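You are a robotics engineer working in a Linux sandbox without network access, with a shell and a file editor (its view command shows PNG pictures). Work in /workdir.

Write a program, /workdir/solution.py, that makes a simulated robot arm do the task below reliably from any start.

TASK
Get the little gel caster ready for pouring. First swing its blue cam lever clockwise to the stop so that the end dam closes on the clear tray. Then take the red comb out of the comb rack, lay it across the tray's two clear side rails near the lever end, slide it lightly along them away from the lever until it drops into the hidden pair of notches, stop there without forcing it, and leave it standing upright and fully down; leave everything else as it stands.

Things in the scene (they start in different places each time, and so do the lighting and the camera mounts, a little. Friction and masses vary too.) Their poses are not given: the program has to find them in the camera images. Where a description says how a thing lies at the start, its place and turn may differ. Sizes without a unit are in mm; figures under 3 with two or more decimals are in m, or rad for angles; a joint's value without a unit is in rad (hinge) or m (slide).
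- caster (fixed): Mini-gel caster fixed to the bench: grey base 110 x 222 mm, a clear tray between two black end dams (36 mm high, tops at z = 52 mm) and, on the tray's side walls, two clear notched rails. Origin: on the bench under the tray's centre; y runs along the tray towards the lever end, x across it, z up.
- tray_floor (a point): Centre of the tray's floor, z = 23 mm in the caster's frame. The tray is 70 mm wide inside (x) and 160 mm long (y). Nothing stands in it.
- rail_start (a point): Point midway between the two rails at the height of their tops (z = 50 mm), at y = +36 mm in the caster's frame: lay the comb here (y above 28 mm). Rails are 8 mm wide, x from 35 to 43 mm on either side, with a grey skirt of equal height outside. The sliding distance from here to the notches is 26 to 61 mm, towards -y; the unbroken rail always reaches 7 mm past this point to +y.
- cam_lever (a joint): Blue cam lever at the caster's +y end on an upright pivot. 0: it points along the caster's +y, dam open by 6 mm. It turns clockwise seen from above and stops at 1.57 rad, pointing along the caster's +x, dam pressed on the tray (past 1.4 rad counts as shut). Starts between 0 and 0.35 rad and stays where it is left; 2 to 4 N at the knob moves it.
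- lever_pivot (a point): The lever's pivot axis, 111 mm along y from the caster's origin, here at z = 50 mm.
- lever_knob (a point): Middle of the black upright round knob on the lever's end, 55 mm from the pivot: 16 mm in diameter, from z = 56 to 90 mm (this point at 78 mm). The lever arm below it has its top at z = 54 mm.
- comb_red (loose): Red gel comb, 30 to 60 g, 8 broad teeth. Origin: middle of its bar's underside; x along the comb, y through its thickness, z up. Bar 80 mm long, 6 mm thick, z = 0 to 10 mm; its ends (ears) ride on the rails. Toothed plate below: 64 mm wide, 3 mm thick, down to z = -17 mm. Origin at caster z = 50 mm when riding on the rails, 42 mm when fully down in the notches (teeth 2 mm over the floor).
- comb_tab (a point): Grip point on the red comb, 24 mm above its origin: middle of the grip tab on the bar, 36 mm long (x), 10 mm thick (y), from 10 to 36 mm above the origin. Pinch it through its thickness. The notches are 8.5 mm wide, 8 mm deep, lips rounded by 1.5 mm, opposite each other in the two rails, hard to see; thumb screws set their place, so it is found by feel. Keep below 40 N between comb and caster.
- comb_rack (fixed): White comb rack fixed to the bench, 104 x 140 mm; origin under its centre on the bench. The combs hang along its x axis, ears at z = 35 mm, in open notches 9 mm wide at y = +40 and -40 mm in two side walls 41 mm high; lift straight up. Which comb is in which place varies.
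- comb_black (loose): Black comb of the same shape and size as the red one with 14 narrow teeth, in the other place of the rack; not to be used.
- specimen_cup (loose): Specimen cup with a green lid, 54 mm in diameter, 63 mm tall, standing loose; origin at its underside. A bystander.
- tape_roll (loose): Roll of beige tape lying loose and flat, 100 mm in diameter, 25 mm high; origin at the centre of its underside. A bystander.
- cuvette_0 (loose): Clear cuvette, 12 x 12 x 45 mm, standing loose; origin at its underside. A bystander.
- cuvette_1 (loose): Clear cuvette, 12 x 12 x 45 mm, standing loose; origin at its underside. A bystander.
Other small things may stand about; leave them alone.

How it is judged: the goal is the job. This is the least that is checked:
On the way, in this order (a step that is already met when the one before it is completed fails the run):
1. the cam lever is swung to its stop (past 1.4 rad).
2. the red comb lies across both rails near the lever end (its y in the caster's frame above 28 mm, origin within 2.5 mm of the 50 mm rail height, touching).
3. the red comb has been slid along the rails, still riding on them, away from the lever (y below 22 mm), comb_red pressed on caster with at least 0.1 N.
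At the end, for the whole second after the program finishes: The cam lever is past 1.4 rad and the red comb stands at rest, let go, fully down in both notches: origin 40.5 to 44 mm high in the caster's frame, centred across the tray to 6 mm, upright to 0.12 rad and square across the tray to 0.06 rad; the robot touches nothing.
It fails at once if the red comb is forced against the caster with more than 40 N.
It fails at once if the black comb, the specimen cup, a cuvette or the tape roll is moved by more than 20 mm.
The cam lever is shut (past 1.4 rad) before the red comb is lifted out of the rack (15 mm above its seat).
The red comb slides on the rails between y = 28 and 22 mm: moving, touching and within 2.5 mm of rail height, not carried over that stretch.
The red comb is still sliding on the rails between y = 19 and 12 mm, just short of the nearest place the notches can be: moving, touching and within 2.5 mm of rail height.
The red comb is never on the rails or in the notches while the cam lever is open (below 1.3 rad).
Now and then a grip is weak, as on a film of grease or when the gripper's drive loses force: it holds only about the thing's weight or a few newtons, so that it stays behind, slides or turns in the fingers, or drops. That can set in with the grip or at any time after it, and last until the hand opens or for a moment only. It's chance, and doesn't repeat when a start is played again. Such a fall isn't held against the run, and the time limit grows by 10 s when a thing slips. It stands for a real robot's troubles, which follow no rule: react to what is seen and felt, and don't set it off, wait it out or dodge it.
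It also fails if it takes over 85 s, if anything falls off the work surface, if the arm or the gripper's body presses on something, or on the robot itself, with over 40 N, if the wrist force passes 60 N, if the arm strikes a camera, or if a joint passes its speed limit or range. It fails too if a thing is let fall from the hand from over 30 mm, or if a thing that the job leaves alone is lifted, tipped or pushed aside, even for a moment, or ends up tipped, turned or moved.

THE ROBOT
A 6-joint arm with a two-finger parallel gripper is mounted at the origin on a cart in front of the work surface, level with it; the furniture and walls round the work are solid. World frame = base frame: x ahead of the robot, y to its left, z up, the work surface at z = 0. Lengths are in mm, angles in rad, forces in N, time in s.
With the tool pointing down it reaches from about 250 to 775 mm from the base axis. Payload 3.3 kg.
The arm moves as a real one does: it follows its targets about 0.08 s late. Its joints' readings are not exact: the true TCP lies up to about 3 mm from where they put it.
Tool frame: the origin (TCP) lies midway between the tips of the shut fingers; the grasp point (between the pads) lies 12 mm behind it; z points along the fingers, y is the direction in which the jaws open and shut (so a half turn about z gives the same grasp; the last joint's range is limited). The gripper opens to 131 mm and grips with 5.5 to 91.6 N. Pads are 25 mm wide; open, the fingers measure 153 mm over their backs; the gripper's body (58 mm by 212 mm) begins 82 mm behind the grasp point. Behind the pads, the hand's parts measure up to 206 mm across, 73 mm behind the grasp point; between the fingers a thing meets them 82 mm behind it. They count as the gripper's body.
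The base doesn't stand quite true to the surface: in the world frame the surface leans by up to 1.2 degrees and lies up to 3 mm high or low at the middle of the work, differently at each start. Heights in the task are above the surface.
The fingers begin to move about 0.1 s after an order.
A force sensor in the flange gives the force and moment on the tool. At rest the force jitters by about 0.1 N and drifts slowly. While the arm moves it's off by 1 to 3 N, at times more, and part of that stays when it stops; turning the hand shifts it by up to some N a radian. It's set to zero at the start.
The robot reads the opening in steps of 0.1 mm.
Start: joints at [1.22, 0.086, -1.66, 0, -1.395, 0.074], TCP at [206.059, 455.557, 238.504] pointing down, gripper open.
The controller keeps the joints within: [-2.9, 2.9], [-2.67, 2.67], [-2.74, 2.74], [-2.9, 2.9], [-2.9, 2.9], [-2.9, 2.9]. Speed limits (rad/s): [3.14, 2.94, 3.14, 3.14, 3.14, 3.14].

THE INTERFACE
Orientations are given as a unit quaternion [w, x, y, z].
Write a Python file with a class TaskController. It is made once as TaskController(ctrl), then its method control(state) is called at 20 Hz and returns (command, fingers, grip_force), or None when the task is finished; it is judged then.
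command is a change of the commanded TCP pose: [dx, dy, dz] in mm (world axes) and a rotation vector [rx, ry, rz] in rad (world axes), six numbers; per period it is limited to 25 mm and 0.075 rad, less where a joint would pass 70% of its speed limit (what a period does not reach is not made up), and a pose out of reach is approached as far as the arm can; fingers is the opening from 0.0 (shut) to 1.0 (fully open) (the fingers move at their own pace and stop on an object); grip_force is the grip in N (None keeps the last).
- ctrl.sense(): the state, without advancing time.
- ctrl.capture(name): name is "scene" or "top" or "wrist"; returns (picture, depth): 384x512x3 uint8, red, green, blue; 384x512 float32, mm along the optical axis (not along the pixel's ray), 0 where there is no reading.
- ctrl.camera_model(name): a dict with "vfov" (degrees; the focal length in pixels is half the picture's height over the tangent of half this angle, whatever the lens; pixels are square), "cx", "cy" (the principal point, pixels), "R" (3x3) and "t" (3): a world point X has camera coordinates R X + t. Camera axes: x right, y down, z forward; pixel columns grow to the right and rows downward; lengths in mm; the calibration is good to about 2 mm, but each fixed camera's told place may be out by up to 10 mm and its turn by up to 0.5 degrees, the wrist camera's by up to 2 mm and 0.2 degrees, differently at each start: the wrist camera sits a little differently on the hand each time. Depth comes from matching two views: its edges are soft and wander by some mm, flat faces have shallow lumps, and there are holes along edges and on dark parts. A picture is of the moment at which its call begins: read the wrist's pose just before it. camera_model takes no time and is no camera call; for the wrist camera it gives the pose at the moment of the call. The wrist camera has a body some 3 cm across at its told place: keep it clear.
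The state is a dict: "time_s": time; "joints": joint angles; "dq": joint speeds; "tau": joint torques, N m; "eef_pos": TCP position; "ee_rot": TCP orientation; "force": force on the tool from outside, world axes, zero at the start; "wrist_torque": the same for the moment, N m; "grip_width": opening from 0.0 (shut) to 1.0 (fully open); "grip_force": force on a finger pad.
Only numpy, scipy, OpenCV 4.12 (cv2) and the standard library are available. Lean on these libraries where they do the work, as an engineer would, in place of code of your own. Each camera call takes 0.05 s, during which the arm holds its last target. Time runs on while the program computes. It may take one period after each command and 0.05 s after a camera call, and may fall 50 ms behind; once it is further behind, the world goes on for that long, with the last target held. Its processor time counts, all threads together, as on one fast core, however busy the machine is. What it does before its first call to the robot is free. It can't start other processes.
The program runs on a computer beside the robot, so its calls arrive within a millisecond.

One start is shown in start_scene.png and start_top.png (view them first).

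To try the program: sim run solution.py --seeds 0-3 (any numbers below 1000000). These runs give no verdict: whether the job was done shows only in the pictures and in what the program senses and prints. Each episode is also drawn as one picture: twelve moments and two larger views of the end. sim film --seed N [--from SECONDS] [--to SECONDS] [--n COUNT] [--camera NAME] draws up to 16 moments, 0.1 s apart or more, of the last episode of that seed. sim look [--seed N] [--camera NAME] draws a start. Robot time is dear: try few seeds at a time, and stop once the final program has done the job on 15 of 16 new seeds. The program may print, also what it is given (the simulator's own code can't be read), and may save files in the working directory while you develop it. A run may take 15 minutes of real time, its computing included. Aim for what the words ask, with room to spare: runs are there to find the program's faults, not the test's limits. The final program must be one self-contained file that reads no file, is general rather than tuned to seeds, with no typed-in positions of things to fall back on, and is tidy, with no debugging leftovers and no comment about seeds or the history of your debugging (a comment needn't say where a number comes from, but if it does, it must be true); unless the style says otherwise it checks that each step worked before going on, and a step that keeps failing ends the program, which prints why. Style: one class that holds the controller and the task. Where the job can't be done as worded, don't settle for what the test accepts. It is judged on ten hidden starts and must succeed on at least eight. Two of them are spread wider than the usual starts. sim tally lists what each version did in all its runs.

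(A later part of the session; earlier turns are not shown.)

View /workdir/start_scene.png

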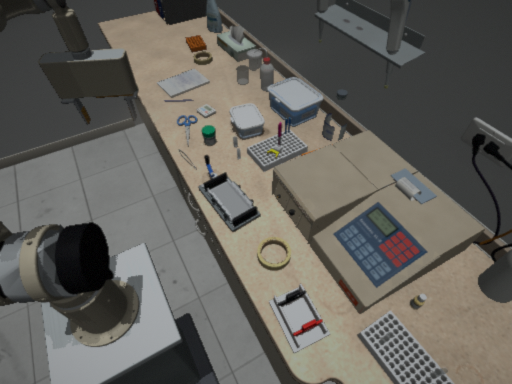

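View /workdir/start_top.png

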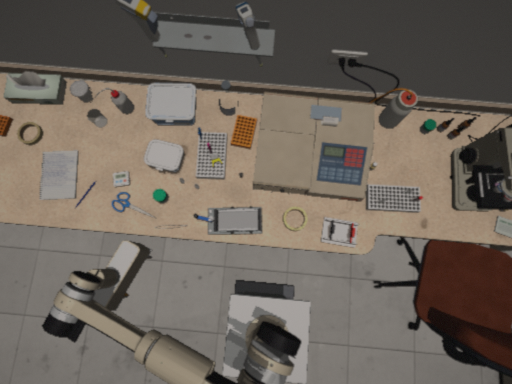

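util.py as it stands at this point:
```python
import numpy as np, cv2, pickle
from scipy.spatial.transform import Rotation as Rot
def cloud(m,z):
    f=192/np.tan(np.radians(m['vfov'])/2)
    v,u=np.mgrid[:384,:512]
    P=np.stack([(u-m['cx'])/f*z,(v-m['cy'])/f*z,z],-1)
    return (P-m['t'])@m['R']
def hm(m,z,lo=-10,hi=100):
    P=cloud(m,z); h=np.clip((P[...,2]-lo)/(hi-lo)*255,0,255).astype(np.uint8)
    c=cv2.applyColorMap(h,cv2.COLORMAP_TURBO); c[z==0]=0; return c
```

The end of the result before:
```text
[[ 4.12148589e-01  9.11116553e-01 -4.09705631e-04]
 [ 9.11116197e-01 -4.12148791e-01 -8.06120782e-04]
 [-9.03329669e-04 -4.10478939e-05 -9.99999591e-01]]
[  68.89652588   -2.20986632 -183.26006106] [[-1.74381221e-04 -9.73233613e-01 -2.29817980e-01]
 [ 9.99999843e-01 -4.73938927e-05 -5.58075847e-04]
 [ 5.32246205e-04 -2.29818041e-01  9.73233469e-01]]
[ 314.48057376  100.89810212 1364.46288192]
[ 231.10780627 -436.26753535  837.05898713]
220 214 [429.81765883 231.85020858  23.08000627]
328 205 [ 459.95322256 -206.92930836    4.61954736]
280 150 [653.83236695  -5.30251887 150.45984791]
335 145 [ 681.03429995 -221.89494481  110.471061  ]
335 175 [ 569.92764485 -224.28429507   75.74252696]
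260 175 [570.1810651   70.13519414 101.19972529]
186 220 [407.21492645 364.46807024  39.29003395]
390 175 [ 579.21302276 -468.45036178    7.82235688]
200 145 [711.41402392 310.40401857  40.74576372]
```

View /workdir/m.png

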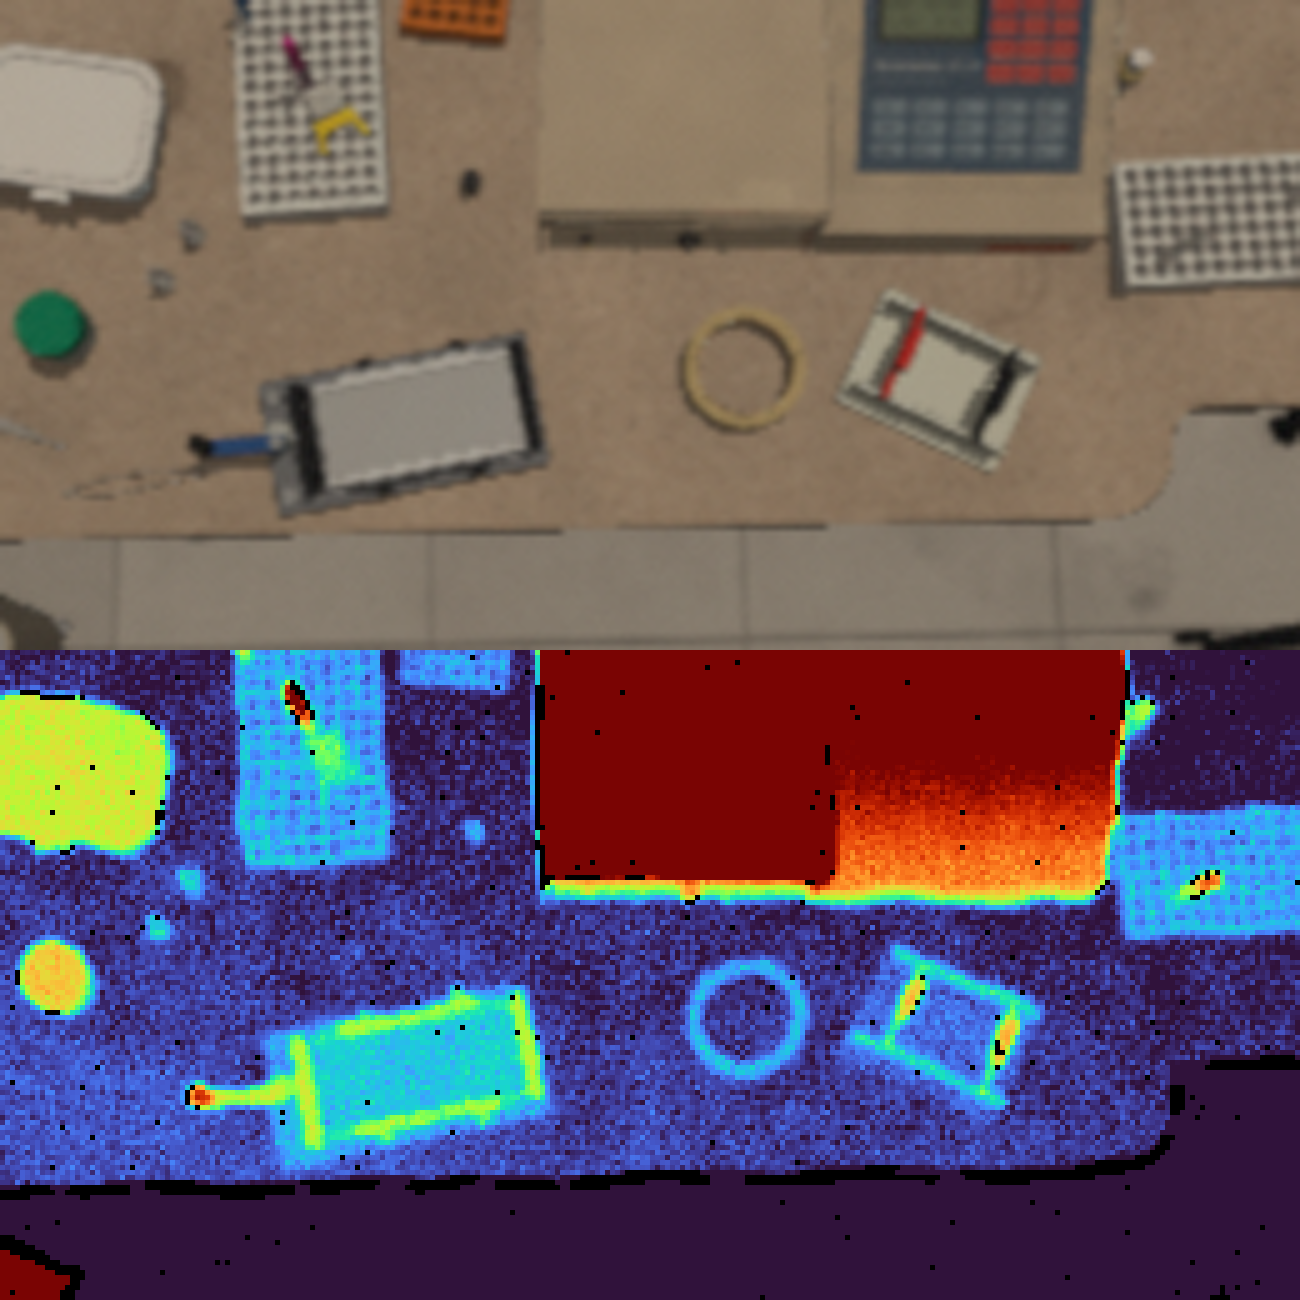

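```bash
cd /workdir; cat > probe1.py <<'E'
import numpy as np, pickle, time
from scipy.spatial.transform import Rotation as Rot
def down(yaw): return Rot.from_euler('z',yaw)*Rot.from_euler('x',np.pi)
class TaskController:
    def __init__(s, ctrl):
        s.c=ctrl; s.g=s.run(); s.d=[]; s.log=[]; s.f=1.0
    def control(s, st):
        s.st=st; s.log.append(st)
        return next(s.g,None)
    def move(s,p,yaw,v=250):
        p=np.array(p,float); R=down(yaw); rv=(R*s.R.inv()).as_rotvec(); dp=p-s.p
        n=int(max(np.linalg.norm(dp)/v,np.linalg.norm(rv)/0.8,0.4)*1.5*20)
        u=np.linspace(0,1,n+1); u=u*u*(3-2*u)
        for k in np.diff(u): yield (np.r_[dp*k,rv*k],s.f,None)
        s.p=p;s.R=R
        for i in range(8):
            yield (np.zeros(6),s.f,None)
            if i in(1,3,7): print(i,np.round(s.st['eef_pos']-p,2),np.round((Rot.from_quat(s.st['ee_rot'],scalar_first=True)*R.inv()).as_rotvec(),4),np.round(s.st['force'],2))
        print(np.round(s.st['joints'],2))
    def snap(s):
        m=s.c.camera_model('wrist'); p,z=s.c.capture('wrist'); s.d.append((m,p,z,s.st))
    def run(s):
        s.p=s.st['eef_pos'].copy(); s.R=Rot.from_quat(s.st['ee_rot'],scalar_first=True)
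        for p,y in [((410,270,170),0.17),((410,260,110),0.17),((420,350,130),0.17),((440,-200,170),-0.45),((440,-200,100),-0.45),((455,-170,90),-0.45)]:
            yield from s.move(p,y); s.snap()
        s.f=0.0
        for i in range(30):
            yield (np.zeros(6),s.f,None); print(round(s.st['grip_width']*131,1),end=' ')
        s.snap()
        pickle.dump((s.d,s.log),open('/workdir/data/p1.pkl','wb'))
E
sim run probe1.py --seeds 1; python3 -c "
from util import *
d,log=pickle.load(open('data/p1.pkl','rb'))
for k,sel in enumerate([d[:3],d[3:]]):
  cv2.imwrite(f'm{k}.png',cv2.resize(np.vstack([np.hstack([p[...,::-1],hm(m,z)]) for m,p,z,st in sel]),None,fx=1.5,fy=1.5))
"
```

View /workdir/m0.png

View /workdir/m1.png

```text
seed 1: ran (13.05 s)
  peaks (forces smoothed over 0.04 s; joint_speed as a share of its limit): {'wrist_N': 1.99, 'joint_speed': 0.18}
  printed:
    1 [-0.32 -0.25  0.16] [ 0.0001  0.0001 -0.0006] [-2.91 -0.02  0.05]
    3 [-0.14 -0.13  0.31] [ 0.0003 -0.0002 -0.0008] [-3.06 -0.3   0.17]
    7 [0.04 0.01 0.54] [ 0.0006 -0.0006 -0.0008] [-3.08 -0.33 -0.08]
    [ 0.66  0.11 -1.79  0.   -1.25  0.49]
    1 [-0.42 -0.05 -0.55] [-0.0014  0.001  -0.    ] [-3.37 -0.43 -0.04]
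    3 [-0.31  0.   -0.54] [-0.0011  0.0007  0.0001] [-3.   -0.25  0.4 ]
    7 [-0.32 -0.01 -0.55] [-0.0012  0.0007  0.0002] [-2.79 -0.13  0.19]
    [ 0.64  0.15 -1.87 -0.   -1.12  0.47]
    1 [1.95 0.72 0.45] [ 0.0028 -0.0037 -0.0006] [-2.97  0.34 -0.6 ]
    3 [1.43 0.33 0.44] [ 0.0015 -0.0023 -0.0012] [-3.18 -0.33 -0.72]
    7 [1.14 0.15 0.47] [ 0.0009 -0.0016 -0.0013] [-3.06 -0.19 -0.26]
    [ 0.76  0.28 -1.68 -0.   -1.19  0.59]
    1 [0.04 0.03 0.33] [-0.0008 -0.0008 -0.    ] [-4.1   0.77  0.4 ]
    3 [-0.03  0.06  0.33] [-0.0008 -0.0006  0.0001] [-4.22  1.19  0.21]
    7 [-0.06  0.06  0.32] [-0.0007 -0.0005  0.0001] [-4.1   1.26  0.16]
    [-0.35  0.09 -1.81 -0.   -1.25  0.1 ]
    1 [-0.65  0.29 -0.36] [0.0005 0.0027 0.0002] [-4.7   1.17 -0.53]
    3 [-0.33  0.17 -0.35] [0.0001 0.0018 0.0002] [-4.43  1.01  0.54]
    7 [-0.13  0.1  -0.36] [-0.0001  0.0012  0.0001] [-4.6   1.01  0.2 ]
    [-0.35  0.16 -1.89 -0.   -1.09  0.1 ]
    1 [0.22 0.57 0.42] [-0.0007 -0.0006  0.0015] [-4.83  0.79  0.07]
    3 [0.21 0.56 0.4 ] [-0.0007 -0.0006  0.0011] [-4.98  0.53  0.02]
    7 [0.21 0.56 0.4 ] [-0.0007 -0.0006  0.0011] [-4.79  0.59 -0.02]
    [-0.28  0.18 -1.89 -0.   -1.07  0.17]
    131.0 131.0 126.0 116.5 105.7 94.2 82.7 71.1 59.4 47.7 36.0 24.3 12.6 4.4 1.5 0.5 0.5 0.5 0.5 0.5 0.5 0.5 0.5 0.5 0.5 0.5 0.5 0.5 0.5 0.5 
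seed 1 drawn, picture: /workdir/pics/film_2_1.png
1 run
```

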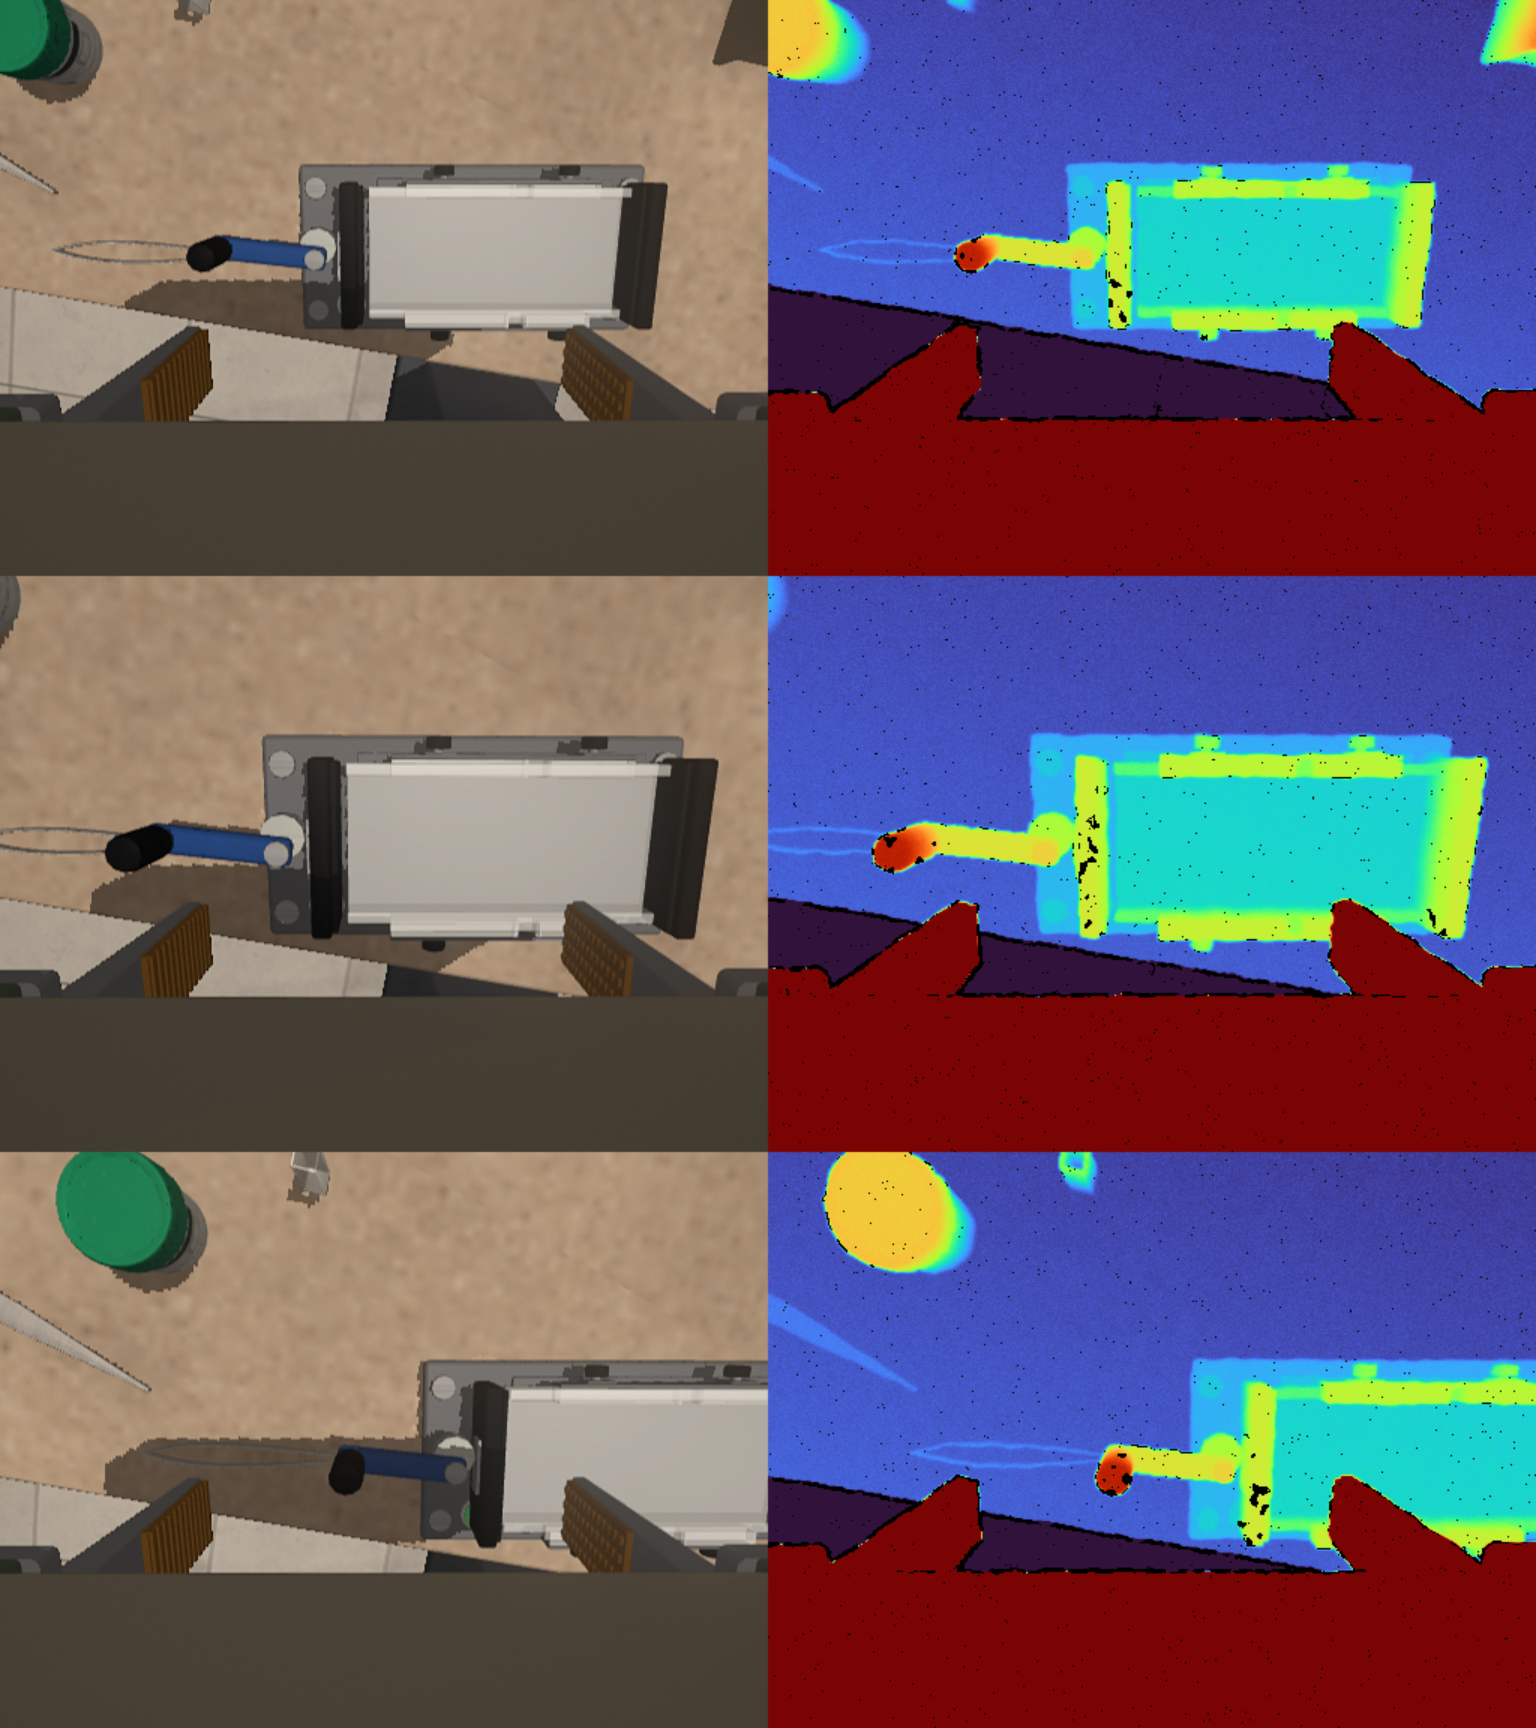

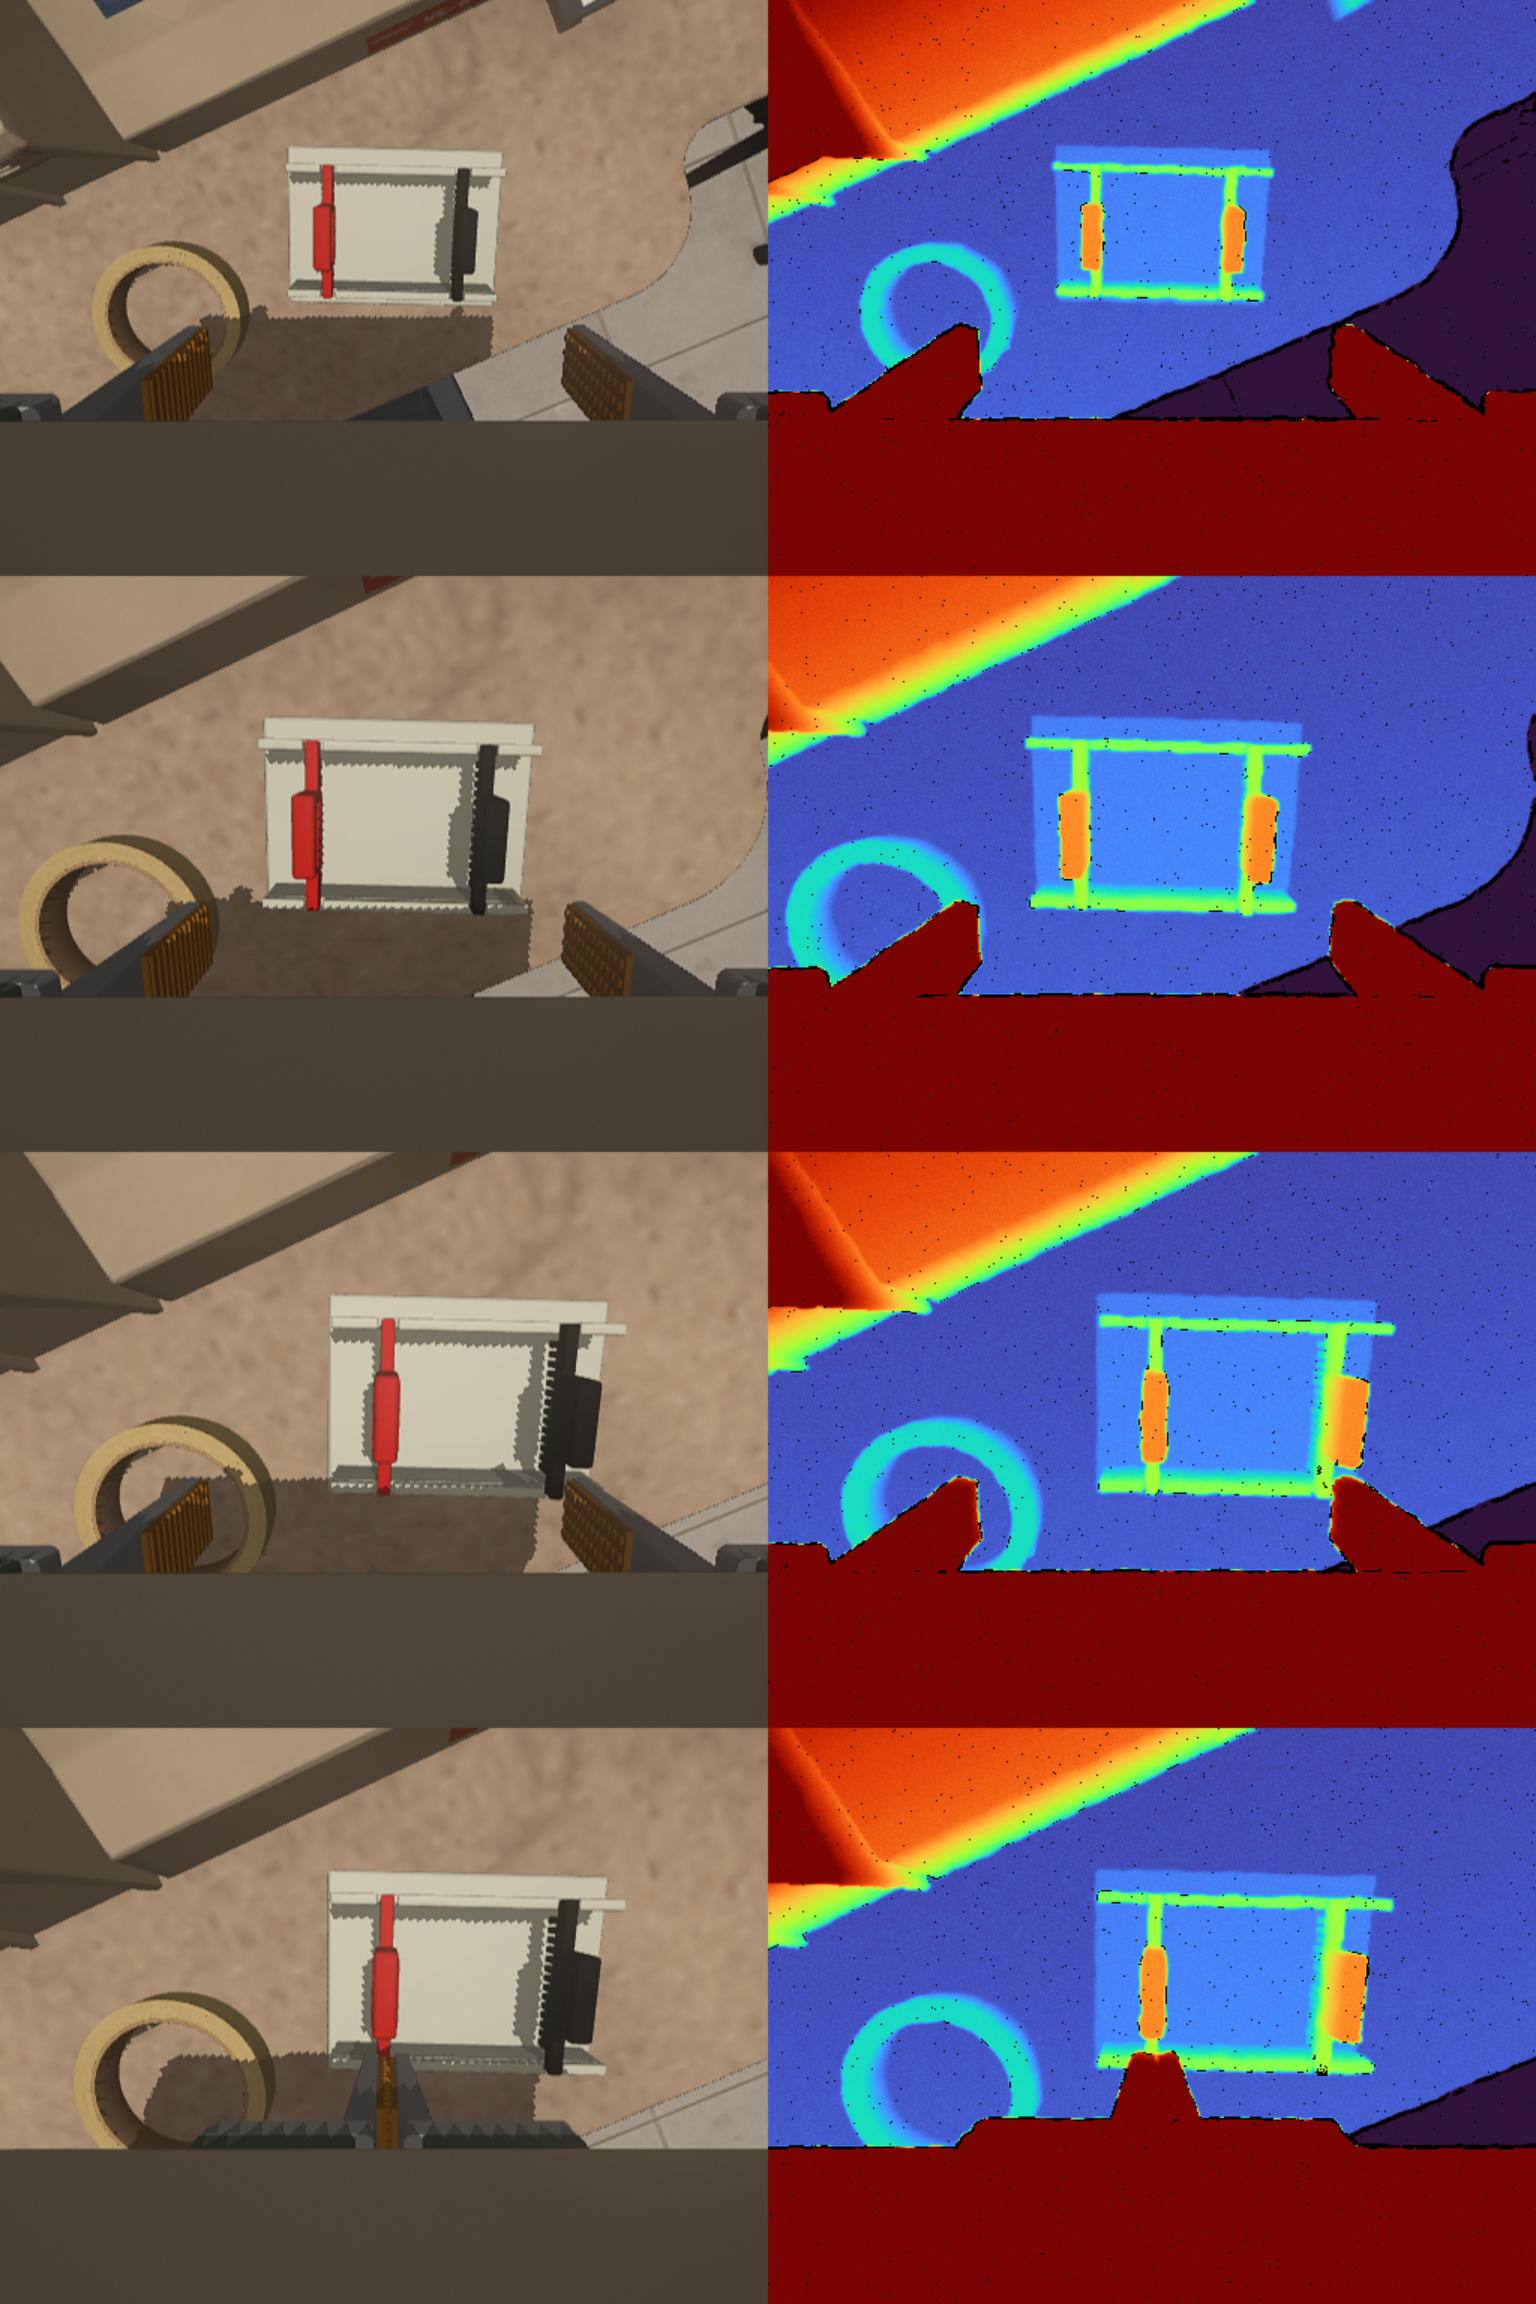

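```bash
cd /workdir; cat > an1.py <<'E'
from util import *
d,log=pickle.load(open('data/p1.pkl','rb'))
def plane(P,z):
    Q=P[(z>0)&(abs(P[...,2])<20)][::7]
    k=np.ones(len(Q),bool)
    for t in (6,3,2,1.5,1.5):
        A=np.c_[Q[:,:2],np.ones(len(Q))]; c=np.linalg.lstsq(A[k],Q[k,2],rcond=None)[0]; k=abs(A@c-Q[:,2])<t
    return c,(A@c-Q[:,2])[k].std()
for m,p,z,st in d:
    P=cloud(m,z); c,s=plane(P,z); print(c,s,c@[430,230,1],c@[460,-200,1])
outs=[]
for i in (0,1):
    m,p,z,st=d[i];P=cloud(m,z); c,s=plane(P,z)
    n=np.array([-c[0],-c[1],1]);n/=np.linalg.norm(n)
    yaw=0.17; x=np.array([np.cos(yaw),np.sin(yaw),0]);x-=n*(x@n);x/=np.linalg.norm(x);B=np.c_[x,np.cross(n,x),n]
    o=np.array([432,228,c@[432,228,1]]);L=(P-o)@B
    S=4;W=340*S;H=150*S
    img=np.zeros((H,W,3),np.uint8);hh=img.copy()
    Lf=L[z>0];C=p[z>0][:,::-1];idx=np.argsort(Lf[:,2]);idx=idx[Lf[idx,2]<100]
    lut=cv2.applyColorMap(np.arange(256,dtype=np.uint8)[None],cv2.COLORMAP_TURBO)[0]
    for j in idx:
        u=int((200-Lf[j,1])*S);v=int((75-Lf[j,0])*S)
        if 0<=u<W and 0<=v<H: img[v-2:v+3,u-2:u+3]=C[j];hh[v-2:v+3,u-2:u+3]=lut[int(np.clip(Lf[j,2]/65*255,0,255))]
    for im in (img,hh):
      for y in range(-140,200,20): cv2.putText(im,str(y),((200-y)*S,12),0,.4,(255,255,255));cv2.line(im,((200-y)*S,0),((200-y)*S,30),(255,255,255))
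      for y in range(-60,80,20): cv2.putText(im,str(y),(0,(75-y)*S),0,.4,(255,255,255));cv2.line(im,(0,(75-y)*S),(30,(75-y)*S),(255,255,255))
    outs=[img,hh]
    for y0 in (-60,0,30,60):
      k=(abs(Lf[:,1]-y0)<4)&(Lf[:,2]<70);print(y0,[ (x,round(float(np.median(Lf[k&(abs(Lf[:,0]-x)<.75),2])),1)) for x in list(range(-58,-26,2))+[0]+list(range(28,60,2)) if (k&(abs(Lf[:,0]-x)<.75)).any()])
cv2.imwrite('m.png',np.vstack(outs))
cv2.imwrite('m0.png',cv2.resize(d[1][1][90:260,50:500,::-1],None,fx=3.5,fy=3.5,interpolation=cv2.INTER_CUBIC))
E
python3 an1.py
```

View /workdir/m.png

View /workdir/m0.png

```text
[-2.12150473e-02  2.57367891e-03  8.54841734e+00] 0.6686255862945413 0.017893163557113567 -1.725240185339059
[-2.13206369e-02  2.48257888e-03  8.81225356e+00] 0.6535100350592555 0.21537281925670726 -1.491755208430181
[-2.14873218e-02  2.20699146e-03  8.81343440e+00] 0.6634233831538313 0.08149408466199226 -1.5121318979958556
[-1.64328800e-02  4.93967419e-03  8.78329176e+00] 0.6714951278173127 2.8532784437119547 0.23623214178886798
[-1.65818003e-02  4.94187001e-03  9.04584348e+00] 0.6382040293564515 3.0522994750199555 0.4298413611840388
[-1.70517938e-02  4.61819204e-03  9.06627895e+00] 0.6342571924401996 2.7961917748446297 0.2988153812014769
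[-1.73644624e-02  4.64134226e-03  9.20397695e+00] 0.6349791870755302 2.804766843928438 0.28805580121964525
-60 [(-58, 11.1), (-56, 30.4), (-54, 38.7), (-52, 41.2), (-50, 42.4), (-48, 42.5), (-46, 46.6), (-44, 49.8), (-42, 50.0), (-40, 50.4), (-38, 49.5), (-36, 46.0), (-34, 25.8), (-32, 22.7), (-30, 22.8), (-28, 22.5), (0, 22.9), (28, 23.3), (30, 23.2), (32, 25.8), (34, 37.0), (36, 50.0), (38, 50.0), (40, 49.9), (42, 47.7), (44, 48.7), (46, 32.6), (48, 30.9), (50, 30.8), (52, 16.1), (54, 13.8), (56, 2.0), (58, 0.0)]
0 [(-58, 13.0), (-56, 18.6), (-54, 18.0), (-52, 27.3), (-50, 33.9), (-48, 40.3), (-46, 45.0), (-44, 49.2), (-42, 50.3), (-40, 50.3), (-38, 49.9), (-36, 46.8), (-34, 23.1), (-32, 22.6), (-30, 23.0), (-28, 22.7), (0, 23.2), (28, 23.0), (30, 23.4), (32, 23.4), (34, 37.7), (36, 49.6), (38, 50.0), (40, 50.2), (42, 49.6), (44, 45.8), (46, 18.3), (48, 16.5), (50, 16.1), (52, 16.0), (54, 12.6), (56, 0.8), (58, -0.0)]
30 [(-58, 11.0), (-56, 12.9), (-48, 40.6), (-46, 42.9), (-44, 49.6), (-42, 50.3), (-40, 50.2), (-38, 50.1), (-36, 45.2), (-34, 22.5), (-32, 22.8), (-30, 22.6), (-28, 22.6), (0, 22.5), (28, 23.6), (30, 23.5), (32, 25.9), (34, 35.5), (36, 49.3), (38, 50.1), (40, 50.3), (42, 49.5), (44, 44.9), (46, 16.4), (48, 16.7), (50, 15.7), (52, 15.5), (54, 12.9), (56, 1.1), (58, -0.0)]
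60 [(-58, 4.4), (-56, 9.8), (-54, 13.3), (-52, 15.9), (-50, 15.9), (-48, 16.1), (-46, 17.6), (-44, 18.3), (-42, 33.0), (-40, 28.1), (-38, 28.4), (-36, 29.3), (-34, 28.5), (-32, 30.2), (-30, 27.1), (-28, 22.9), (0, 38.8), (28, 23.0), (30, 29.6), (32, 46.4), (34, 36.3), (36, 34.4), (38, 34.0), (40, 27.5), (42, 20.5), (44, 15.9), (46, 16.2), (48, 16.2), (50, 15.7), (52, 15.8), (54, 14.0), (56, 2.5), (58, -0.1)]
-60 [(-58, 16.8), (-56, 24.8), (-36, 23.1), (-34, 23.8), (-32, 23.4), (-30, 22.4), (-28, 23.0), (0, 23.4), (28, 23.0), (30, 23.3), (32, 24.5), (34, 38.8), (36, 49.8), (38, 50.2), (40, 50.0), (42, 49.7), (44, 49.4), (46, 41.2), (48, 18.5), (50, 35.2), (52, 29.6), (54, 12.4), (56, 1.0), (58, 0.2)]
0 [(-58, 17.4), (-56, 22.7), (-54, 28.0), (-52, 32.4), (-50, 35.7), (-48, 42.3), (-46, 45.5), (-44, 49.4), (-42, 49.9), (-40, 49.9), (-38, 50.2), (-36, 49.4), (-34, 30.5), (-32, 22.9), (-30, 22.9), (-28, 23.0), (0, 22.9), (28, 22.9), (30, 23.2), (32, 22.9), (34, 30.8), (36, 49.2), (38, 50.1), (40, 50.0), (42, 49.9), (44, 49.2), (46, 27.0), (48, 16.3), (50, 16.1), (52, 16.1), (54, 14.8), (56, 2.2), (58, -0.5)]
30 [(-56, 22.9), (-48, 42.2), (-46, 44.9), (-44, 49.5), (-42, 50.1), (-40, 49.9), (-38, 50.0), (-36, 49.0), (-34, 24.6), (-32, 22.9), (-30, 22.7), (-28, 22.8), (0, 22.6), (28, 23.2), (30, 23.3), (32, 24.3), (34, 37.4), (36, 50.0), (38, 50.1), (40, 49.9), (42, 49.6), (44, 49.2), (46, 24.3), (48, 16.2), (50, 16.3), (52, 16.1), (54, 13.6), (56, 2.2), (58, -0.2)]
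60 [(-58, 6.0), (-56, 9.5), (-54, 13.3), (-52, 15.6), (-50, 16.0), (-48, 15.9), (-46, 18.7), (-44, 22.1), (-42, 27.4), (-40, 39.8), (-38, 33.6), (-36, 35.5), (-34, 27.2), (-32, 35.4), (-30, 25.0), (-28, 36.8), (0, 34.5), (28, 41.2), (30, 38.8), (32, 43.6), (34, 42.2), (36, 42.0), (38, 44.1), (40, 46.3), (42, 29.1), (44, 15.6), (46, 15.9), (48, 16.0), (50, 16.0), (52, 16.1), (54, 14.4), (56, 2.8), (58, 0.2)]
```

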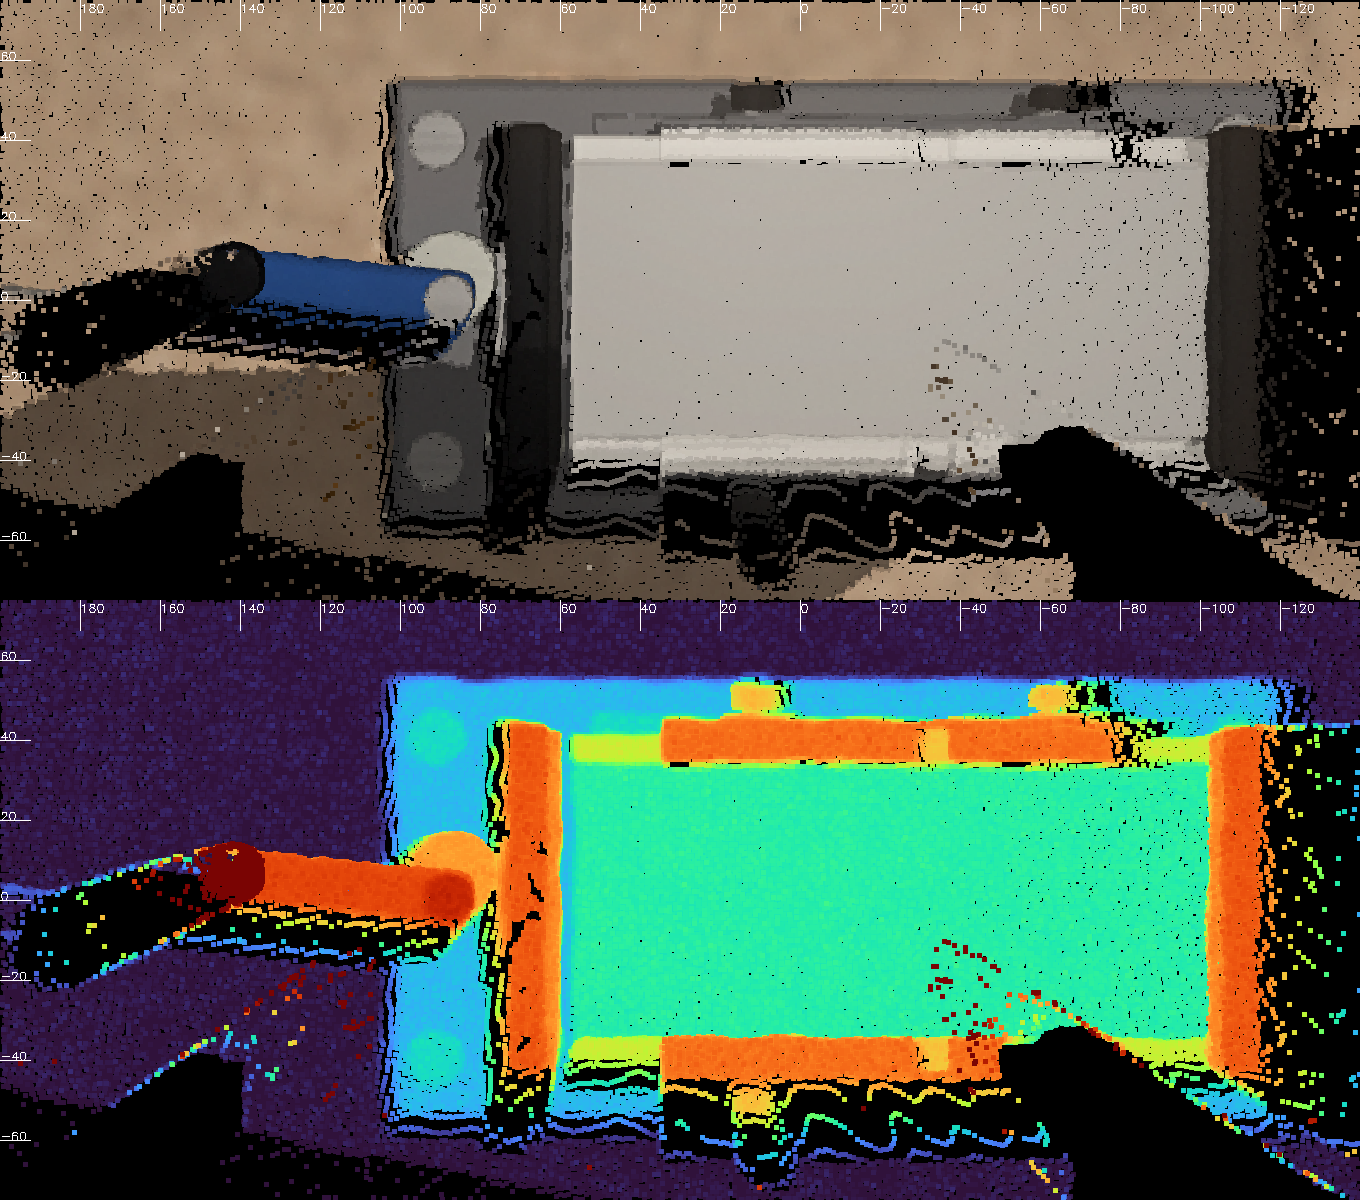

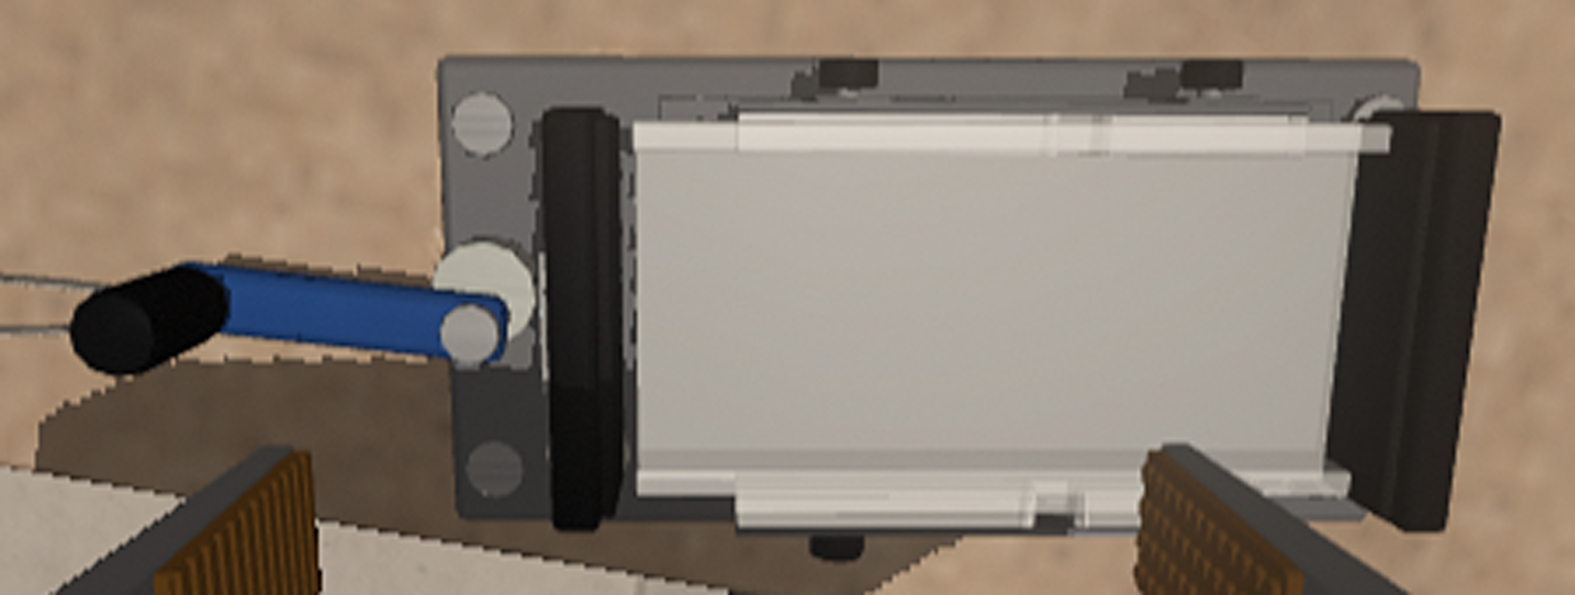

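```bash
cd /workdir; cat > solution.py <<'E'
"""Shut a gel caster's cam lever, then slide the red comb along its rails into the notches.

Lengths are in mm, angles in rad, forces in N. Poses are 4x4 matrices in the robot's base frame.
"""
import cv2
import numpy as np
from scipy import ndimage
from scipy.optimize import least_squares
from scipy.spatial.transform import Rotation


class TaskController:
    PERIOD = 0.05
    FULL_OPENING = 131.0
    DOWN = np.diag([1.0, -1.0, -1.0, 1.0])  # tool pointing down in a frame whose z is up

    # Height models, painted in order: (x0, x1, y0, y1, height); None is "varies, ignore".
    CASTER = [(-68, 68, -112, 136, 0), (-55, 55, -98, 124, 16), (-41, 41, -80, 80, 38),
              (-45, 45, -35, 43, 50), (-57, 57, -75, -35, None), (-57, 57, 43, 80, None),
              (-57, -46, -35, 43, None), (46, 57, -35, 43, None), (-35, 35, -80, 80, 23),
              (-45, 45, -93, -80, 52), (-47, 47, 78, 100, None), (-44, 44, 86, 92, 52),
              (-20, 68, 100, 136, None), (-5, 5, 106, 116, 56)]
    RACK = [(-64, 64, -82, 82, 0), (-52, 52, -70, 70, 5), (-41, -35, -70, 70, 41),
            (35, 41, -70, 70, 41), (-40, 40, -43, -37, 45), (-40, 40, 37, 43, 45),
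            (-18, 18, -45, -35, 71), (-18, 18, 35, 45, 71)]
    # The comb's tab, bar and toothed plate: (centre, half size) in the comb's frame.
    COMB = np.array([[(0, 0, 23), (18, 5, 13)], [(0, 0, 5), (40, 3, 5)],
                     [(0, 0, -8.5), (32, 1.5, 8.5)]])

    PIVOT_Y, LEVER_LENGTH, LEVER_STOP, KNOB_RADIUS = 111.0, 55.0, 1.57, 8.0
    RAIL_Z, SEAT_Z, START_Y, LAST_NOTCH_Y = 50.0, 42.0, 36.0, -25.0
    GRIP_Z = 13.0  # fingertips above the comb's origin

    def __init__(self, ctrl):
        self.ctrl = ctrl
        self.state = None
        self.target = None
        self.opening = self.FULL_OPENING
        self.grip = 40.0
        self.caster = None
        self.steps = self._run()

    def control(self, state):
        self.state = state
        try:
            return next(self.steps, None)
        except RuntimeError as error:
            print(f"Stopped at {state['time_s']:.1f} s: {error}")
            return None

    # ---------------------------------------------------------------- geometry

    @staticmethod
    def _pose(position=(0, 0, 0), rotvec=(0, 0, 0)):
        pose = np.eye(4)
        pose[:3, :3] = Rotation.from_rotvec(rotvec).as_matrix()
        pose[:3, 3] = position
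        return pose

    @staticmethod
    def _local(frame, points):
        return (points - frame[:3, 3]) @ frame[:3, :3]

    def _tool(self):
        turn = Rotation.from_quat(self.state["ee_rot"], scalar_first=True)
        return self._pose(self.state["eef_pos"], turn.as_rotvec())

    # -------------------------------------------------------------- perception

    def _capture(self, name):
        """Points in the base frame and their HSV colours, for all pixels that have a depth."""
        model = self.ctrl.camera_model(name)
        picture, depth = self.ctrl.capture(name)
        focal = depth.shape[0] / 2 / np.tan(np.radians(model["vfov"]) / 2)
        rows, cols = np.nonzero(depth)
        z = depth[rows, cols]
        points = np.column_stack([(cols - model["cx"]) * z / focal,
                                  (rows - model["cy"]) * z / focal, z])
        colours = cv2.cvtColor(picture, cv2.COLOR_RGB2HSV)[rows, cols]
        return (points - model["t"]) @ model["R"], colours

    @staticmethod
    def _is_red(colours):
        hue, saturation, value = colours.T
        return ((hue < 7) | (hue > 172)) & (saturation > 140) & (value > 30)

    @staticmethod
    def _is_blue(colours):
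        hue, saturation, value = colours.T
        return (hue > 98) & (hue < 125) & (saturation > 100) & (value > 20)

    def _bench_frame(self, points):
        """A frame on the bench's plane, as close to the base frame as it can be."""
        near = points[np.abs(points[:, 2]) < 25][::11]
        if len(near) < 200:
            raise RuntimeError("the bench is not in view")
        design = np.column_stack([near[:, :2], np.ones(len(near))])
        plane = np.array([0, 0, np.percentile(near[:, 2], 35)])
        for band in (12, 8, 5, 3, 2, 2):
            inside = np.abs(design @ plane - near[:, 2]) < band
            plane = np.linalg.lstsq(design[inside], near[inside, 2], rcond=None)[0]
        return self._pose((0, 0, plane[2]), (plane[1], -plane[0], 0))

    @staticmethod
    def _paint(model, x, y):
        heights = np.full(x.shape, np.nan, np.float32)
        for x0, x1, y0, y1, height in model:
            heights[(x >= x0) & (x < x1) & (y >= y0) & (y < y1)] = np.nan if height is None else height
        return heights

    def _match(self, model, points, frame, reach, yaws, cell):
        """Best place for a height model within `reach` of a bench frame, and its rms misfit."""
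        radius = int(np.hypot(*np.abs(model[0][:4]).reshape(2, 2).max(1)) / cell) + 1
        half = int(reach / cell) + radius
        local = self._local(frame, points)
        index = np.round(local[:, :2] / cell).astype(int) + half
        keep = np.all((index >= 0) & (index <= 2 * half), axis=1) & (local[:, 2] < 200)
        heights = np.full((2 * half + 1, 2 * half + 1), -1, np.float32)
        np.maximum.at(heights, tuple(index[keep].T), np.clip(local[keep, 2], 0, 90).astype(np.float32))
        nearest = ndimage.distance_transform_edt(heights < 0, return_distances=False, return_indices=True)
        heights = cv2.GaussianBlur(heights[tuple(nearest)], (0, 0), 1)
        x, y = np.mgrid[-radius:radius + 1, -radius:radius + 1] * cell
        best = (np.inf,)
        for yaw in yaws:
            cos, sin = np.cos(yaw), np.sin(yaw)
            template = self._paint(model, cos * x + sin * y, cos * y - sin * x)
            known = np.isfinite(template).astype(np.float32)
            template = cv2.GaussianBlur(np.nan_to_num(template), (0, 0), 1)
            template /= np.maximum(cv2.GaussianBlur(known, (0, 0), 1), 1e-3)
            cost = cv2.matchTemplate(heights, template, cv2.TM_SQDIFF, mask=known)
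            least, _, (col, row), _ = cv2.minMaxLoc(cost)
            best = min(best, (least / known.sum(), row, col, yaw))
        cost, row, col, yaw = best
        x, y = (np.array([row, col]) + radius - half) * cell
        return frame @ self._pose((x, y, 0), (0, 0, yaw)), np.sqrt(max(cost, 0))

    def _fit_caster(self, points, guess):
        """The caster's frame from a wrist view, starting from a rough guess."""
        bench = self._bench_frame(points)
        rough = np.linalg.inv(bench) @ guess
        frame = bench @ self._pose((*rough[:2, 3], 0), (0, 0, np.arctan2(rough[1, 0], rough[0, 0])))
        points = points[self._local(frame, points)[:, 2] < 62]
        frame, _ = self._match(self.CASTER, points, frame, 36, np.arange(-0.2, 0.21, 0.025), 2.0)

        cell, half = 0.5, 150
        template = self._paint(self.CASTER, *(np.mgrid[-half:half:cell, -half:half:cell] + cell / 2))
        template = ndimage.gaussian_filter(template, 1.2 / cell, truncate=2.0)

        def misfit(step, local):
            moved = self._local(self._pose((*step[:2], 0), (0, 0, step[2] / 100)), local)
            index = (moved[:, :2].T + half) / cell - 0.5
            return moved[:, 2] - ndimage.map_coordinates(template, index, order=1, cval=np.nan)

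        local = self._local(frame, points[::3])
        local = local[np.isfinite(misfit(np.zeros(3), local))]
        if len(local) < 2000:
            raise RuntimeError("the caster is not in the wrist camera's view")
        fit = least_squares(lambda step: np.nan_to_num(misfit(step, local)), np.zeros(3),
                            loss="soft_l1", f_scale=2.0, xtol=1e-3, max_nfev=25)
        if np.mean(np.abs(fit.fun) < 3) < 0.65:
            raise RuntimeError("what the wrist camera sees does not fit the caster")
        return frame @ self._pose((*fit.x[:2], 0), (0, 0, fit.x[2] / 100))

    def _lever_angle(self, points, colours):
        """Direction of the blue arm's top face, clockwise from the caster's +y."""
        local = self._local(self.caster, points[self._is_blue(colours)]) - (0, self.PIVOT_Y, 54)
        radius = np.hypot(local[:, 0], local[:, 1])
        arm = local[(radius > 15) & (radius < 45) & (np.abs(local[:, 2]) < 3)]
        if len(arm) < 50:
            raise RuntimeError("the blue lever is not to be seen on the caster")
        return np.arctan2(arm[:, 0].mean(), arm[:, 1].mean())

    def _comb_distance(self, local):
        """Signed distance of points in the comb's frame from its surface."""
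        beyond = np.abs(local[:, None] - self.COMB[:, 0]) - self.COMB[:, 1]
        distance = np.linalg.norm(np.maximum(beyond, 0), axis=2) + np.minimum(beyond.max(2), 0)
        return distance.min(1)

    def _fit_comb(self, red, guess, stiffness):
        """Comb pose that fits the red points, and the share of them that lie on it.

        `stiffness` ties the three shifts and three turns to the guess.
        """
        local = self._local(guess, red[::max(1, len(red) // 700)])

        def pose(step):
            return self._pose(step[:3], step[3:] / 30)

        def misfit(step):
            return np.r_[self._comb_distance(self._local(pose(step), local)), step * stiffness]

        fit = least_squares(misfit, np.zeros(6), loss="soft_l1", f_scale=1.0, xtol=1e-3, max_nfev=40)
        return guess @ pose(fit.x), np.mean(np.abs(fit.fun[:-6]) < 2)

    def _run(self):
        yield
E
cat > an2.py <<'E'
from util import *
import time
from solution import TaskController as T
np.set_printoptions(precision=3,suppress=True)
class Fake:
    def camera_model(s,n): return s.f[0]
    def capture(s,n): return s.f[1],s.f[2]
c=Fake();t=T(c)
def show(F): return np.r_[F[:3,3],Rot.from_matrix(F[:3,:3]).as_euler('xyz')]
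if __name__=='__main__':
  c.f=pickle.load(open('data/p0.pkl','rb'))['top']
  t0=time.process_time()
  P,C=t._capture('top');B=t._bench_frame(P)
  cas,e=t._match(t.CASTER,P,B@t._pose((300,0,0)),600,np.radians(np.arange(0,360,6)),5.);print(show(cas),e,time.process_time()-t0)
  rack,e=t._match(t.RACK,P,B@t._pose((300,0,0)),600,np.radians(np.arange(-90,90,6)),5.);print(show(rack),e,time.process_time()-t0)
  d,log=pickle.load(open('data/p1.pkl','rb'))
  for f in d[:2]:
    c.f=f;t0=time.process_time();P,C=t._capture('wrist');t.caster=t._fit_caster(P,cas);print(show(t.caster),t._lever_angle(P,C),time.process_time()-t0)
  for f in d[3:]:
    c.f=f;t0=time.process_time();P,C=t._capture('wrist');red=P[t._is_red(C)];g=rack@t._pose((0,40,35))
    L=t._local(g,red);red=red[(abs(L[:,0])<60)&(abs(L[:,1])<30)];g[:2,3]=np.median(red,0)[:2]
    F,q=t._fit_comb(red,g,np.array([.05,.05,.05,1,.1,.1]));print(len(red),show(F),q,time.process_time()-t0)
E
OMP_NUM_THREADS=1 python3 an2.py
```

```text
[429.936 215.018  -2.995   0.009   0.017   0.21 ] 5.066947 0.46554452700000004
[ 459.911 -209.975   -5.744   -0.003    0.019   -0.419] 7.0538807 0.851110816
[435.117 204.405  -0.136   0.006   0.021   0.159] 0.10205231229841519 0.23943087399999996
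[435.389 203.385   0.026   0.006   0.02    0.16 ] 0.11856914799978666 0.24545851099999982
914 [ 481.352 -179.165   34.914    0.004    0.02    -0.474] 0.973741794310722 0.057343107999999976
1664 [ 481.012 -180.25    35.055   -0.009    0.011   -0.464] 0.9867788461538461 0.05336292000000009
1495 [ 481.193 -179.315   34.997    0.044    0.017   -0.479] 0.9705882352941176 0.06675656799999974
1415 [ 481.107 -179.555   35.119    0.021    0.02    -0.489] 0.9661016949152542 0.0487357610000001
```

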